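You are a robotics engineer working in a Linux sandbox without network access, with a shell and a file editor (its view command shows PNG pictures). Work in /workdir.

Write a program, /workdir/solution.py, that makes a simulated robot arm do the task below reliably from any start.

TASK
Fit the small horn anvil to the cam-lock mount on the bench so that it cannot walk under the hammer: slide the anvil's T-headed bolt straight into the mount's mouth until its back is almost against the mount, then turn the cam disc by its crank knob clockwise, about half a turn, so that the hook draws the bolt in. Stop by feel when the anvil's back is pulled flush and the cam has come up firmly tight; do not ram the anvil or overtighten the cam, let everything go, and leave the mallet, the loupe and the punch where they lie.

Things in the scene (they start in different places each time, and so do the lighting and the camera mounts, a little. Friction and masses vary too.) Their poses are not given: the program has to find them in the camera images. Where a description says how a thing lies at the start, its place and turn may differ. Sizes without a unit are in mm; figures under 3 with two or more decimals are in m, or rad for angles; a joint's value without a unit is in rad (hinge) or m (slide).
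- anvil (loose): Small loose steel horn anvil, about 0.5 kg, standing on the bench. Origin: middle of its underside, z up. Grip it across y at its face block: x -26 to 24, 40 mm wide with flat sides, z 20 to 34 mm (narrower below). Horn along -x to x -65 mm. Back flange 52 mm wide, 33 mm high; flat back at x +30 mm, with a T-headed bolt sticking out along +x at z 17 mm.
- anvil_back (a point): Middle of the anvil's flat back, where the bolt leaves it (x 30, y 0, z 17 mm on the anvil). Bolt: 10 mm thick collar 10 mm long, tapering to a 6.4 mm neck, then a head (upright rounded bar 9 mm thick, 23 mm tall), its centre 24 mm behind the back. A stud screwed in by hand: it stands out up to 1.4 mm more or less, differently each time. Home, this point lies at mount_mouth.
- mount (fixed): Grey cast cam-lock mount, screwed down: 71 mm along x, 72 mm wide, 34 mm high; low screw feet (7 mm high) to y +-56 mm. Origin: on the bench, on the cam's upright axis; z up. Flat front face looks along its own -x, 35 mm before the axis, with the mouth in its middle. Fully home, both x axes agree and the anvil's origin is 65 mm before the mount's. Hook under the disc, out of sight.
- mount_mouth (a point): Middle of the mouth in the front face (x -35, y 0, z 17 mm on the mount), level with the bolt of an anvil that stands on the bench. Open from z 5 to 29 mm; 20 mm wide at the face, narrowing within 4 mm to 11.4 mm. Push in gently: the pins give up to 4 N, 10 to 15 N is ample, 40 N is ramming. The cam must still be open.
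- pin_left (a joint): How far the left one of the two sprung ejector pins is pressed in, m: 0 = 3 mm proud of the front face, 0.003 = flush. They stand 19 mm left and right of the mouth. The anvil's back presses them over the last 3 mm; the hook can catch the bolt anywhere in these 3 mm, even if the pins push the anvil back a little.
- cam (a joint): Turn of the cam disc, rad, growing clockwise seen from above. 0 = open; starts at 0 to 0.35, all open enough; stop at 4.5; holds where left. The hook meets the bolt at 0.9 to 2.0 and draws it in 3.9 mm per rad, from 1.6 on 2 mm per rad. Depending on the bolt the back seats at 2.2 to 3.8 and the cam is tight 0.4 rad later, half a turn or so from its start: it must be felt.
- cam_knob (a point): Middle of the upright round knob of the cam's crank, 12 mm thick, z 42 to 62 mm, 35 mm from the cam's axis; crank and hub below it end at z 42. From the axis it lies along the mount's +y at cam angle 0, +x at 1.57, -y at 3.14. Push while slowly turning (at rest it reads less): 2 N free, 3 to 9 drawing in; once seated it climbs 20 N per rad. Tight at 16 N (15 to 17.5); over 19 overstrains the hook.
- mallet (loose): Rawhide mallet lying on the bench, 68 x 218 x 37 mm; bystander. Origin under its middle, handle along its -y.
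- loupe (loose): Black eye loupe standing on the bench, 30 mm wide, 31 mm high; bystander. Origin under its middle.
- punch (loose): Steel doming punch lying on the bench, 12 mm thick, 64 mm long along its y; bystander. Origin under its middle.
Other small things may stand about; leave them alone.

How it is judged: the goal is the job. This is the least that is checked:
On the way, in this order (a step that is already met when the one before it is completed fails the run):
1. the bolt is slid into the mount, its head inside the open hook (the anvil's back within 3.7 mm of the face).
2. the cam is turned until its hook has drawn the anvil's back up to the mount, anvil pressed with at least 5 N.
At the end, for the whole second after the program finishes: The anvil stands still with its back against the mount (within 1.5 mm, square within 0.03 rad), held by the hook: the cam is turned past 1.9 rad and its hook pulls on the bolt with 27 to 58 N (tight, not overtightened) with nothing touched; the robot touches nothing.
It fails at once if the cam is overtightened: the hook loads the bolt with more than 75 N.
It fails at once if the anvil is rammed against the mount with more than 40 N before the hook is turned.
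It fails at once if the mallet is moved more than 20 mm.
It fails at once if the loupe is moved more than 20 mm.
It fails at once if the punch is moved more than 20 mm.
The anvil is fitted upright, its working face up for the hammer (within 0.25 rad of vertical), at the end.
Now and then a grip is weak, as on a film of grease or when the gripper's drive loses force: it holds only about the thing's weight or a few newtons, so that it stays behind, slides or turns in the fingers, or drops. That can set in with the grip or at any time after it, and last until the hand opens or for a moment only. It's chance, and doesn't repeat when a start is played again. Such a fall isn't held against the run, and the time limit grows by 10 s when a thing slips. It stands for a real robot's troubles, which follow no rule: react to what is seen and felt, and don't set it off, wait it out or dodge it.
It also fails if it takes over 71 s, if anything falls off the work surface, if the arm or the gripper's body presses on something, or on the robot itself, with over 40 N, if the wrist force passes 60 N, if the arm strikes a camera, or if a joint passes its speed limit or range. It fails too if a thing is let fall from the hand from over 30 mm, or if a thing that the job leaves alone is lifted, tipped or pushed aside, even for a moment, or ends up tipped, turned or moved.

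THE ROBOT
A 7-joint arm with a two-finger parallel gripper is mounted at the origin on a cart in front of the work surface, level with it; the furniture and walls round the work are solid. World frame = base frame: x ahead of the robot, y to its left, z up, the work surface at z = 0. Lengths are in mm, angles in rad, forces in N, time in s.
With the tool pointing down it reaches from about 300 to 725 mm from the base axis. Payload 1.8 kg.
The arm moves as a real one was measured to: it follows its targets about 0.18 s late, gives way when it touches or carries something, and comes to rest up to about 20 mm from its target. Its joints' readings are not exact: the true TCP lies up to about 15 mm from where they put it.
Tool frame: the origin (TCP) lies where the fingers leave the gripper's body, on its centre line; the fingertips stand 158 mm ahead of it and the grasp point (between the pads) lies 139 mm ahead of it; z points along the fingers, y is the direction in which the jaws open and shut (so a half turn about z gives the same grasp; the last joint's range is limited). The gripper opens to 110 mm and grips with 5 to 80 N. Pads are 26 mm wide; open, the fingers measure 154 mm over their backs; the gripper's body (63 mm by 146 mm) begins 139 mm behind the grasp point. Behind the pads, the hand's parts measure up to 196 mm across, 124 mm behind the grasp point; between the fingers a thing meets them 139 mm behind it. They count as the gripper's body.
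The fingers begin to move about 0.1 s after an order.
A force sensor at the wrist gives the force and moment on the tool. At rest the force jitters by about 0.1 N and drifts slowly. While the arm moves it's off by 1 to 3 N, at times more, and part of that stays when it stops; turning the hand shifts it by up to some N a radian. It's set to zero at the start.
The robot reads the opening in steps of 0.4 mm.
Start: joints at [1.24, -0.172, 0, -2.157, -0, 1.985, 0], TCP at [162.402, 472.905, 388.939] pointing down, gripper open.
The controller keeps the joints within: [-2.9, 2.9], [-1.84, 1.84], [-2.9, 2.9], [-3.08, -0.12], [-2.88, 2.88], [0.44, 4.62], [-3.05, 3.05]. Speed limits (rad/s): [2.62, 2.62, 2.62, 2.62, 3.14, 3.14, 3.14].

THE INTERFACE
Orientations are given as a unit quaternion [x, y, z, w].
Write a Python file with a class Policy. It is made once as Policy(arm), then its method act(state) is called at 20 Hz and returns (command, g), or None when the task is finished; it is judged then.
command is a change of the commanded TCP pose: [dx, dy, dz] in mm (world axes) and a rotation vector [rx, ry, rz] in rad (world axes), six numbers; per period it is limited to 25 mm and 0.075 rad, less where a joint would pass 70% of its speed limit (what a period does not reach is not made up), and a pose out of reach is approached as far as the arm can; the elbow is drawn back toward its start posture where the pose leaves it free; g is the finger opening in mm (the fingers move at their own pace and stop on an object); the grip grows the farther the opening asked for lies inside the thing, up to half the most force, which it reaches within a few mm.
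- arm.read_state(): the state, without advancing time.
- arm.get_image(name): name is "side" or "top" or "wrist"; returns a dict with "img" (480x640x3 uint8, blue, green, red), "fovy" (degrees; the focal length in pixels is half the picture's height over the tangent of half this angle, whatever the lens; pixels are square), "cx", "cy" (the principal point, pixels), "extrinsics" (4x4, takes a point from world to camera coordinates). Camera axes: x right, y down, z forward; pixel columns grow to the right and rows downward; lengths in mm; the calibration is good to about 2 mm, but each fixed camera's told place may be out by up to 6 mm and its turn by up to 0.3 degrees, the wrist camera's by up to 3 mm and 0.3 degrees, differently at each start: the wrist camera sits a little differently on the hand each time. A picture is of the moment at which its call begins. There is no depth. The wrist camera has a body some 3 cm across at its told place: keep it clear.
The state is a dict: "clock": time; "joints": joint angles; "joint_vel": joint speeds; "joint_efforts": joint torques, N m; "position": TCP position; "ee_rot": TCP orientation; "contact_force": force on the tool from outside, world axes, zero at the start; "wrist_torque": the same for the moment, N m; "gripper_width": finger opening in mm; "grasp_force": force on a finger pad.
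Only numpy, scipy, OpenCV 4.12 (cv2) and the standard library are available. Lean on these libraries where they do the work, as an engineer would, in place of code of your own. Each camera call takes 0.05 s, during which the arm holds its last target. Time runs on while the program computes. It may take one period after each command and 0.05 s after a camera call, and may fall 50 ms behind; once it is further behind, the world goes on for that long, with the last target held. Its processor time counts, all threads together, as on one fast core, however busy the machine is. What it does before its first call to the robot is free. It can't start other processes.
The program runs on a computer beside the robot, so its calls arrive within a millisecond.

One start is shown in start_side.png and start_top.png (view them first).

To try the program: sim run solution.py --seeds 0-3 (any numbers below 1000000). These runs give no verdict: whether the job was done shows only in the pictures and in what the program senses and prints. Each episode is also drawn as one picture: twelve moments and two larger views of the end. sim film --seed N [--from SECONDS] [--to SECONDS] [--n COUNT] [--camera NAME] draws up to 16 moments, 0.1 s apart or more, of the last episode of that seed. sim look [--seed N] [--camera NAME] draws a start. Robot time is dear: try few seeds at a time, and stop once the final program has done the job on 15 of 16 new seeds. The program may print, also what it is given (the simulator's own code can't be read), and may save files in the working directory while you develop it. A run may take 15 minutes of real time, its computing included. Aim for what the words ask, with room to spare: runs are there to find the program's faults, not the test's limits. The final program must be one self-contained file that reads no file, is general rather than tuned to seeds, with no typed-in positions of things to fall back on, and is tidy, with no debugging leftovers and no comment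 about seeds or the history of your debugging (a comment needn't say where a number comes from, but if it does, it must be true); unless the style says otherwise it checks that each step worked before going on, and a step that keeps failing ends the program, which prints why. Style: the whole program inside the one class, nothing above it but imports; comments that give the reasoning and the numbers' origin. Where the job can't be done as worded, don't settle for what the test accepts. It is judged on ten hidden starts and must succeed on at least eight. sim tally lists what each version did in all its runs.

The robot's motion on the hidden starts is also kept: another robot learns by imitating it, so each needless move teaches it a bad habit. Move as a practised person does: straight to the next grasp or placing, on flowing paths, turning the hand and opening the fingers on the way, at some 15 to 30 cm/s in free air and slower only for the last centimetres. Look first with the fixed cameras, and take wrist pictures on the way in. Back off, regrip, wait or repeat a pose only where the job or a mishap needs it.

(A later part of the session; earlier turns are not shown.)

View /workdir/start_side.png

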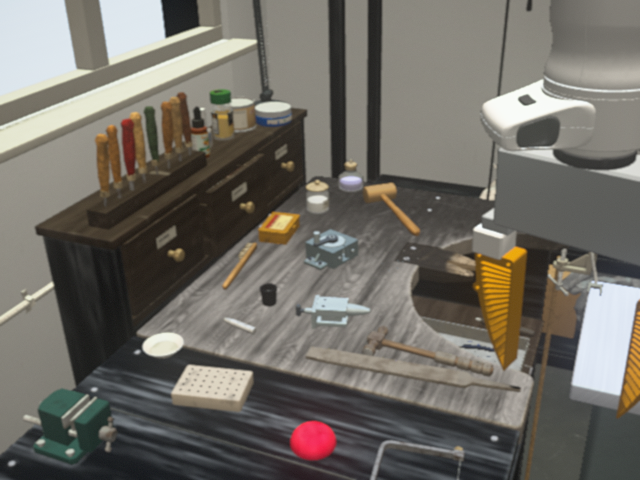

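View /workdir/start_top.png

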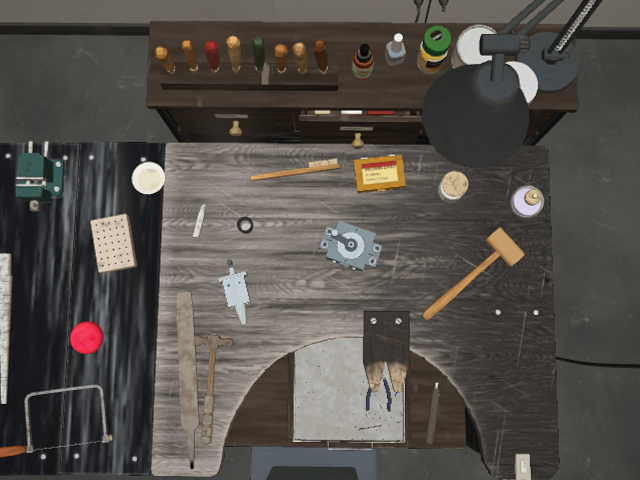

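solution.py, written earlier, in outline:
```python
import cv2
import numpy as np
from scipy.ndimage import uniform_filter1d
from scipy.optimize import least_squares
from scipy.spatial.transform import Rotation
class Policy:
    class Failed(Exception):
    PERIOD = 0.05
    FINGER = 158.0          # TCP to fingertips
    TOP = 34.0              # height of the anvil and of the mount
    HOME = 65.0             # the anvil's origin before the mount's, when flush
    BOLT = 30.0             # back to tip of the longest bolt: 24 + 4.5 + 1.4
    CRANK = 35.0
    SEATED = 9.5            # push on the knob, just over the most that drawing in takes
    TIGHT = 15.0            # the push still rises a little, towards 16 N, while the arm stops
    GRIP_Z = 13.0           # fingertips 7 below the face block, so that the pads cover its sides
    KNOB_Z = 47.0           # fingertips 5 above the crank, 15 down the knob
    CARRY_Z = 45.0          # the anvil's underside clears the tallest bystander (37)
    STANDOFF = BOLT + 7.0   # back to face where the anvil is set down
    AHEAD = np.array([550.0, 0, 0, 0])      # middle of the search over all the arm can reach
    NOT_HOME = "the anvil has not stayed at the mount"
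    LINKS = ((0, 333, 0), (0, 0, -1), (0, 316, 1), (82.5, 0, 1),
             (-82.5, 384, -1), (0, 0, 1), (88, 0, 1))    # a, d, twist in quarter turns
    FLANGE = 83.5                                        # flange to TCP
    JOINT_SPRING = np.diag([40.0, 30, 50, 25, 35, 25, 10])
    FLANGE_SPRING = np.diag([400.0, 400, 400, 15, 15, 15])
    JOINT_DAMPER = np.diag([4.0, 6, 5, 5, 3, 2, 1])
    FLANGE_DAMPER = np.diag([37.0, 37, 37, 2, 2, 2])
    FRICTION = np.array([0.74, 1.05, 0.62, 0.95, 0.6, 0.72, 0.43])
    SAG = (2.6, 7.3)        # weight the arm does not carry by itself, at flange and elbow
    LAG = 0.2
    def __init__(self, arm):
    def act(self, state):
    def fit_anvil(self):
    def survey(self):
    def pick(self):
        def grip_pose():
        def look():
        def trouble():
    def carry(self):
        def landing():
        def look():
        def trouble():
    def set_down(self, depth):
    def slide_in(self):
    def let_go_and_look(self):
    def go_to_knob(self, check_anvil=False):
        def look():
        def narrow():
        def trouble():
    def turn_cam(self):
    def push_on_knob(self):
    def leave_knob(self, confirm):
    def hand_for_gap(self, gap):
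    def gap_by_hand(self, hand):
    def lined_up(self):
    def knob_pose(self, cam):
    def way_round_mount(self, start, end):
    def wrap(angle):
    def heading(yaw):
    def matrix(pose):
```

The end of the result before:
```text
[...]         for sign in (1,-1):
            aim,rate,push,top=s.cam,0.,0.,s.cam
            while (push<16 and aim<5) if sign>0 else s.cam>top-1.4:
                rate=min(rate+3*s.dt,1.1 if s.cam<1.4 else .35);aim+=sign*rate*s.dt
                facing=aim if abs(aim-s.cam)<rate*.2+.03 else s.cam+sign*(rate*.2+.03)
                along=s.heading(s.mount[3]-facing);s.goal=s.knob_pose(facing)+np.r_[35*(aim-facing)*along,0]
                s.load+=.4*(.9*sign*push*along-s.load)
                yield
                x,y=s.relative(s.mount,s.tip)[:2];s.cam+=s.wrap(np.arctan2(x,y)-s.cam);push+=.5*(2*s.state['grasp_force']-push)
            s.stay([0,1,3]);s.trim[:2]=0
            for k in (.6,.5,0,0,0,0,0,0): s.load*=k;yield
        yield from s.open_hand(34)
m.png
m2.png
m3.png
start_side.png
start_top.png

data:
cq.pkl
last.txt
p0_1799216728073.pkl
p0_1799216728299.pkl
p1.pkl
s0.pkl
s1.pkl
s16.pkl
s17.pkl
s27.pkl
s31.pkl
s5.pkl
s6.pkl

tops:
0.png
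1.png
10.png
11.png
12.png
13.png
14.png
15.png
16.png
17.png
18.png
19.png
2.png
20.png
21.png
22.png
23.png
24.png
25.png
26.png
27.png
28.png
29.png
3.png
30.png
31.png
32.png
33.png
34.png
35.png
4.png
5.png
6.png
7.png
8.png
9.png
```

```bash
cd /workdir && cat > dev/land.py <<'P'
import sys,pickle;sys.path[:0]=['.','dev']
import numpy as np
from solution import Policy
np.set_printoptions(precision=1,suppress=True,linewidth=200)
p=Policy(None)
for sd in sys.argv[1:]:
    L,I,E=pickle.load(open('data/s%s.pkl'%sd,'rb'))
    k=[i for i,l in enumerate(L) if 'set_down' in l['phase'] or 'slide_in' in l['phase']]
    print('seed',sd)
    for l in L[k[0]-6:k[-1]+1:2]:
        a=p.relative(l['mount'],p.compose(l['tip'],l['held']));g=p.relative(l['mount'],p.compose(l['goal'],l['held']))
        c,s=np.cos(l['mount'][3]),np.sin(l['mount'][3]);F=l['force']
        print('%.2f %-22s gap %.1f y %.1f z %.1f | goal gap %.1f z %.1f | F'%(l['clock'],l['phase'][:22],-a[0]-65,a[1],a[2],-g[0]-65,g[2]),np.r_[F[0]*c+F[1]*s,-F[0]*s+F[1]*c,F[2]],'load z %.1f w %.1f'%(l['load'][2],l['gripper_width']))
P
python3 dev/land.py 5 27 | head -90; python3 dev/tvis.py | head -36
```

```text
seed 5
5.14 carry/travel           gap 36.3 y 7.4 z 38.5 | goal gap 37.3 z 12.0 | F [ 2.2 -3.7 -2.8] load z 5.2 w 37.8
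5.24 carry/travel           gap 35.1 y -0.8 z 29.1 | goal gap 37.2 z 4.2 | F [ 0.  -2.3 -3.6] load z 5.0 w 37.8
5.34 carry/travel           gap 36.0 y -0.5 z 13.8 | goal gap 37.1 z 0.5 | F [ 0.5  0.6 -7.6] load z 5.1 w 37.8
5.44 carry/set_down         gap 38.5 y 1.8 z 2.5 | goal gap 37.0 z -0.7 | F [-0.8  0.6 -8.3] load z 5.3 w 37.8
5.54 carry/set_down         gap 36.5 y 1.5 z -1.4 | goal gap 37.0 z -2.1 | F [ 0.8  0.  -6.7] load z 5.3 w 37.8
5.64 carry/set_down         gap 36.1 y 0.4 z -1.8 | goal gap 37.0 z -3.5 | F [-0.1 -0.6 -5.7] load z 5.3 w 37.8
5.74 carry/set_down         gap 36.4 y 0.6 z -2.4 | goal gap 37.0 z -4.9 | F [-0.1 -0.1 -5.5] load z 5.3 w 37.8
5.89 slide_in               gap 35.8 y 0.3 z -1.7 | goal gap 35.4 z -1.6 | F [-0.7 -0.1 -1.3] load z 2.4 w 37.8
5.99 slide_in               gap 35.7 y 0.3 z -1.7 | goal gap 32.5 z -1.6 | F [-1.  -0.3 -0.7] load z 2.7 w 37.8
6.09 slide_in               gap 35.6 y 0.4 z -1.7 | goal gap 28.5 z -1.6 | F [-1.9 -0.8 -1.6] load z 2.9 w 37.8
6.19 slide_in               gap 34.9 y 0.6 z -1.7 | goal gap 24.1 z -1.6 | F [-3.  -0.9 -2.1] load z 3.1 w 37.8
6.29 slide_in               gap 30.4 y 0.9 z -1.6 | goal gap 19.6 z -1.6 | F [-2.9 -0.2 -2.7] load z 2.9 w 37.8
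6.39 slide_in               gap 24.2 y 1.4 z -1.5 | goal gap 15.4 z -1.6 | F [-1.5  0.  -2.9] load z 2.8 w 37.8
6.49 slide_in               gap 20.9 y 1.4 z -1.6 | goal gap 11.9 z -1.6 | F [-3.3 -0.6 -1.1] load z 3.0 w 37.8
6.59 slide_in               gap 17.4 y 0.8 z -1.4 | goal gap 9.1 z -1.6 | F [-1.9 -0.2 -3.9] load z 2.6 w 37.8
6.69 slide_in               gap 11.8 y 0.8 z -1.5 | goal gap 7.0 z -1.6 | F [-2.2 -0.7 -1. ] load z 2.6 w 37.8
6.79 slide_in               gap 10.4 y 0.5 z -1.5 | goal gap 5.3 z -1.6 | F [-2.2 -0.9 -3. ] load z 2.7 w 37.8
6.89 slide_in               gap 8.0 y 0.4 z -1.4 | goal gap 3.8 z -1.6 | F [-2.1 -0.7 -3.2] load z 2.5 w 37.8
6.99 slide_in               gap 5.5 y 0.3 z -1.4 | goal gap 2.4 z -1.6 | F [-1.7 -0.1 -2.6] load z 2.4 w 37.8
7.09 slide_in               gap 3.8 y 0.2 z -1.4 | goal gap 1.0 z -1.6 | F [-2.6 -0.6 -1.7] load z 2.5 w 37.8
7.19 slide_in               gap 3.2 y 0.3 z -1.4 | goal gap -0.4 z -1.6 | F [-3.2 -0.7 -1.4] load z 2.6 w 37.8
7.29 slide_in               gap 3.1 y 0.2 z -1.4 | goal gap -1.8 z -1.6 | F [-4.  -0.7 -1.8] load z 2.7 w 37.8
7.39 slide_in               gap 2.2 y 0.2 z -1.4 | goal gap -3.2 z -1.6 | F [-4.4 -0.9 -1.7] load z 2.9 w 37.8
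7.54 slide_in/open_hand/wai gap 1.3 y 0.7 z -2.5 | goal gap 2.2 z -2.7 | F [-3.9 -0.3 -0. ] load z 2.9 w 37.8
7.64 slide_in/open_hand/wai gap 1.5 y 0.7 z -2.6 | goal gap 2.2 z -2.7 | F [-2.2  0.6  0.1] load z 2.9 w 37.8
seed 27
8.52 carry/travel           gap 34.9 y 5.3 z 35.7 | goal gap 36.9 z 12.2 | F [-1.7 -3.5 -4.6] load z 6.0 w 36.3
8.62 carry/travel           gap 34.0 y -1.4 z 26.8 | goal gap 36.9 z 4.3 | F [ 1.1 -2.1 -4.6] load z 5.9 w 36.3
8.72 carry/travel           gap 33.2 y -1.1 z 12.2 | goal gap 37.0 z 0.5 | F [ 0.4 -0.4 -7. ] load z 6.0 w 36.3
8.82 carry/set_down         gap 38.0 y -0.5 z 0.6 | goal gap 37.0 z -0.7 | F [-1.   0.2 -8.5] load z 6.0 w 36.3
8.92 carry/set_down         gap 36.4 y -1.0 z -3.6 | goal gap 37.0 z -2.1 | F [ 0.  -0.2 -8. ] load z 6.0 w 36.3
9.02 carry/set_down         gap 34.5 y -0.8 z -3.7 | goal gap 37.0 z -3.5 | F [ 0.3 -0.1 -6.7] load z 6.0 w 36.3
9.12 carry/set_down         gap 35.2 y -0.5 z -4.2 | goal gap 37.0 z -4.9 | F [-0.2  0.4 -6.2] load z 6.0 w 36.3
9.22 carry/set_down         gap 35.9 y -0.7 z -4.8 | goal gap 37.0 z -6.3 | F [-0.1 -0.  -6.1] load z 6.0 w 36.3
9.32 carry/set_down         gap 35.9 y -0.7 z -6.1 | goal gap 37.0 z -7.7 | F [-0.2 -0.2 -6.2] load z 6.0 w 36.3
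9.42 carry/set_down         gap 35.8 y -0.5 z -7.9 | goal gap 37.0 z -9.1 | F [ 0.1 -0.2 -6. ] load z 6.0 w 36.3
9.52 carry/set_down         gap 36.3 y -0.4 z -9.6 | goal gap 37.0 z -10.5 | F [-0.2 -0.4 -5.9] load z 6.0 w 36.3
9.62 carry/set_down         gap 36.4 y -0.4 z -10.5 | goal gap 37.0 z -11.9 | F [-0.9 -0.3 -5.1] load z 6.0 w 36.3
9.72 carry/set_down         gap 36.6 y -0.5 z -11.0 | goal gap 37.0 z -13.3 | F [-1.   0.1 -3.8] load z 6.0 w 36.3
9.82 carry/set_down         gap 36.8 y -0.4 z -11.8 | goal gap 37.0 z -14.7 | F [-1.6 -0.2 -4.1] load z 6.0 w 36.3
9.92 let_go_and_look/set_do gap 37.2 y -0.3 z -13.1 | goal gap 37.0 z -16.1 | F [-1.5 -0.5 -4.2] load z 6.0 w 36.3
10.02 let_go_and_look/set_do gap 37.3 y -0.4 z -14.6 | goal gap 37.0 z -17.5 | F [-1.3  0.1 -4.5] load z 6.0 w 36.3
0 0.31 [655.104  60.714   0.     -0.289] [515.667  73.072   0.     -0.175] 0.18 [0.92, 0.92, 0.87, 0.88]
1 0.32 [545.088 174.201   0.      0.235] [641.494 -26.515   0.      0.175] 0.22 [0.89, 0.91, 0.85, 0.84]
2 0.29 [562.987 175.507   0.      0.524] [656.188  37.001   0.      0.175] 0.24 [0.9, 0.91, 0.83, 0.82]
3 0.30 [551.915  88.598   0.     -0.409] [663.414  -4.675   0.     -0.235] 0.16 [0.86, 0.91, 0.82, 0.85]
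4 0.29 [610.686 216.111   0.     -0.524] [621.741 -83.577   0.     -0.289] 0.28 [0.85, 0.87, 0.79, 0.8]
5 0.29 [629.664 122.653   0.     -0.409] [656.983  -8.854   0.      0.289] 0.18 [0.87, 0.9, 0.83, 0.84]
6 0.31 [662.5 282.    0.   -0. ] [ 670.863 -100.606    0.      -0.235] 0.02 [0.71, 0.72, 0.81, 0.83]
7 0.29 [620.587 196.407   0.     -0.06 ] [618.171  23.216   0.      0.349] 0.02 [0.84, 0.9, 0.84, 0.84]
8 0.28 [570.358 125.081   0.     -0.464] [560.419 -59.088   0.      0.235] 0.02 [0.87, 0.9, 0.84, 0.86]
9 0.29 [507.693  67.174   0.      0.175] [688.  78.   0.  -0.] 0.12 [0.88, 0.9, 0.83, 0.82]
10 0.29 [518.177 127.119   0.      0.584] [632.889  38.697   0.     -0.235] 0.14 [0.9, 0.91, 0.85, 0.86]
11 0.31 [595.164  48.406   0.     -0.584] [524.378 -53.35    0.      0.235] 0.10 [0.91, 0.93, 0.84, 0.86]
12 0.28 [523.273 181.708   0.     -0.464] [638.718 120.951   0.     -0.289] 0.22 [0.88, 0.89, 0.83, 0.84]
13 0.28 [572.503 155.91    0.      0.06 ] [650.593  25.413   0.      0.06 ] 0.16 [0.88, 0.93, 0.83, 0.85]
14 0.26 [514.073 199.326   0.      0.289] [624.698 -42.952   0.      0.289] 0.22 [0.86, 0.9, 0.83, 0.85]
15 0.26 [474.825  78.538   0.     -0.289] [621.     58.859   0.     -0.289] 0.12 [0.84, 0.9, 0.83, 0.83]
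16 0.27 [606.3   124.306   0.      0.464] [ 647.69  -139.331    0.      -0.12 ] 0.06 [0.9, 0.92, 0.81, 0.83]
17 0.26 [463.815  91.423   0.      0.115] [554.5 -90.    0.   -0. ] 0.02 [0.78, 0.8, 0.8, 0.8]
18 0.27 [571.638 164.214   0.      0.289] [638.376  71.498   0.     -0.289] 0.18 [0.87, 0.9, 0.83, 0.83]
19 0.29 [516.482 197.367   0.     -0.349] [593.542  64.034   0.      0.175] 0.08 [0.84, 0.84, 0.84, 0.85]
20 0.28 [473.157  82.383   0.      0.758] [622.   73.5   0.   -0. ] 0.22 [0.78, 0.8, 0.85, 0.85]
21 0.28 [623.755 227.913   0.     -0.638] [603.91  -58.503   0.      0.06 ] 0.26 [0.85, 0.89, 0.83, 0.83]
22 0.27 [454.127  86.878   0.     -0.235] [ 541.  -106.5    0.    -0. ] 0.08 [0.83, 0.85, 0.84, 0.84]
23 0.28 [634.426 203.293   0.     -0.758] [647.43  -61.257   0.     -0.115] 0.18 [0.89, 0.89, 0.82, 0.84]
24 0.26 [614.5 226.5   0.   -0. ] [681.364 -73.257   0.     -0.289] 0.10 [0.89, 0.91, 0.84, 0.86]
25 0.26 [634.394 183.825   0.      0.584] [623.773 -92.776   0.      0.289] 0.06 [0.89, 0.91, 0.8, 0.82]
26 0.26 [543.319 205.059   0.     -0.409] [639.318 -57.362   0.      0.175] 0.26 [0.85, 0.88, 0.84, 0.83]
27 0.26 [678.68  167.797   0.     -0.115] [533.844  39.799   0.      0.235] 0.30 [0.86, 0.91, 0.85, 0.86]
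28 0.27 [608.147 110.78    0.      0.175] [570.324 -63.434   0.      0.115] 0.04 [0.93, 0.93, 0.86, 0.86]
29 0.27 [521.786 164.305   0.      0.638] [ 634.  -112.5    0.    -0. ] 0.32 [0.91, 0.94, 0.83, 0.82]
30 0.29 [551.052 138.591   0.     -0.289] [688.18  100.489   0.     -0.12 ] 0.00 [0.91, 0.93, 0.8, 0.82]
31 0.28 [562.776  79.123   0.     -0.464] [694.09   16.497   0.     -0.06 ] 0.30 [0.87, 0.92, 0.79, 0.79]
32 0.29 [507.999 112.659   0.     -0.349] [ 584.947 -112.782    0.      -0.115] 0.10 [0.91, 0.92, 0.8, 0.82]
33 0.29 [451.566 109.064   0.      0.175] [541.401 -22.854   0.     -0.175] 0.04 [0.85, 0.88, 0.82, 0.81]
34 0.28 [556.048  82.401   0.     -0.349] [584.972 -47.834   0.      0.289] 0.20 [0.91, 0.91, 0.82, 0.86]
35 0.27 [607.752 266.749   0.      0.409] [502.421  21.089   0.      0.289] 0.24 [0.75, 0.79, 0.81, 0.83]
```

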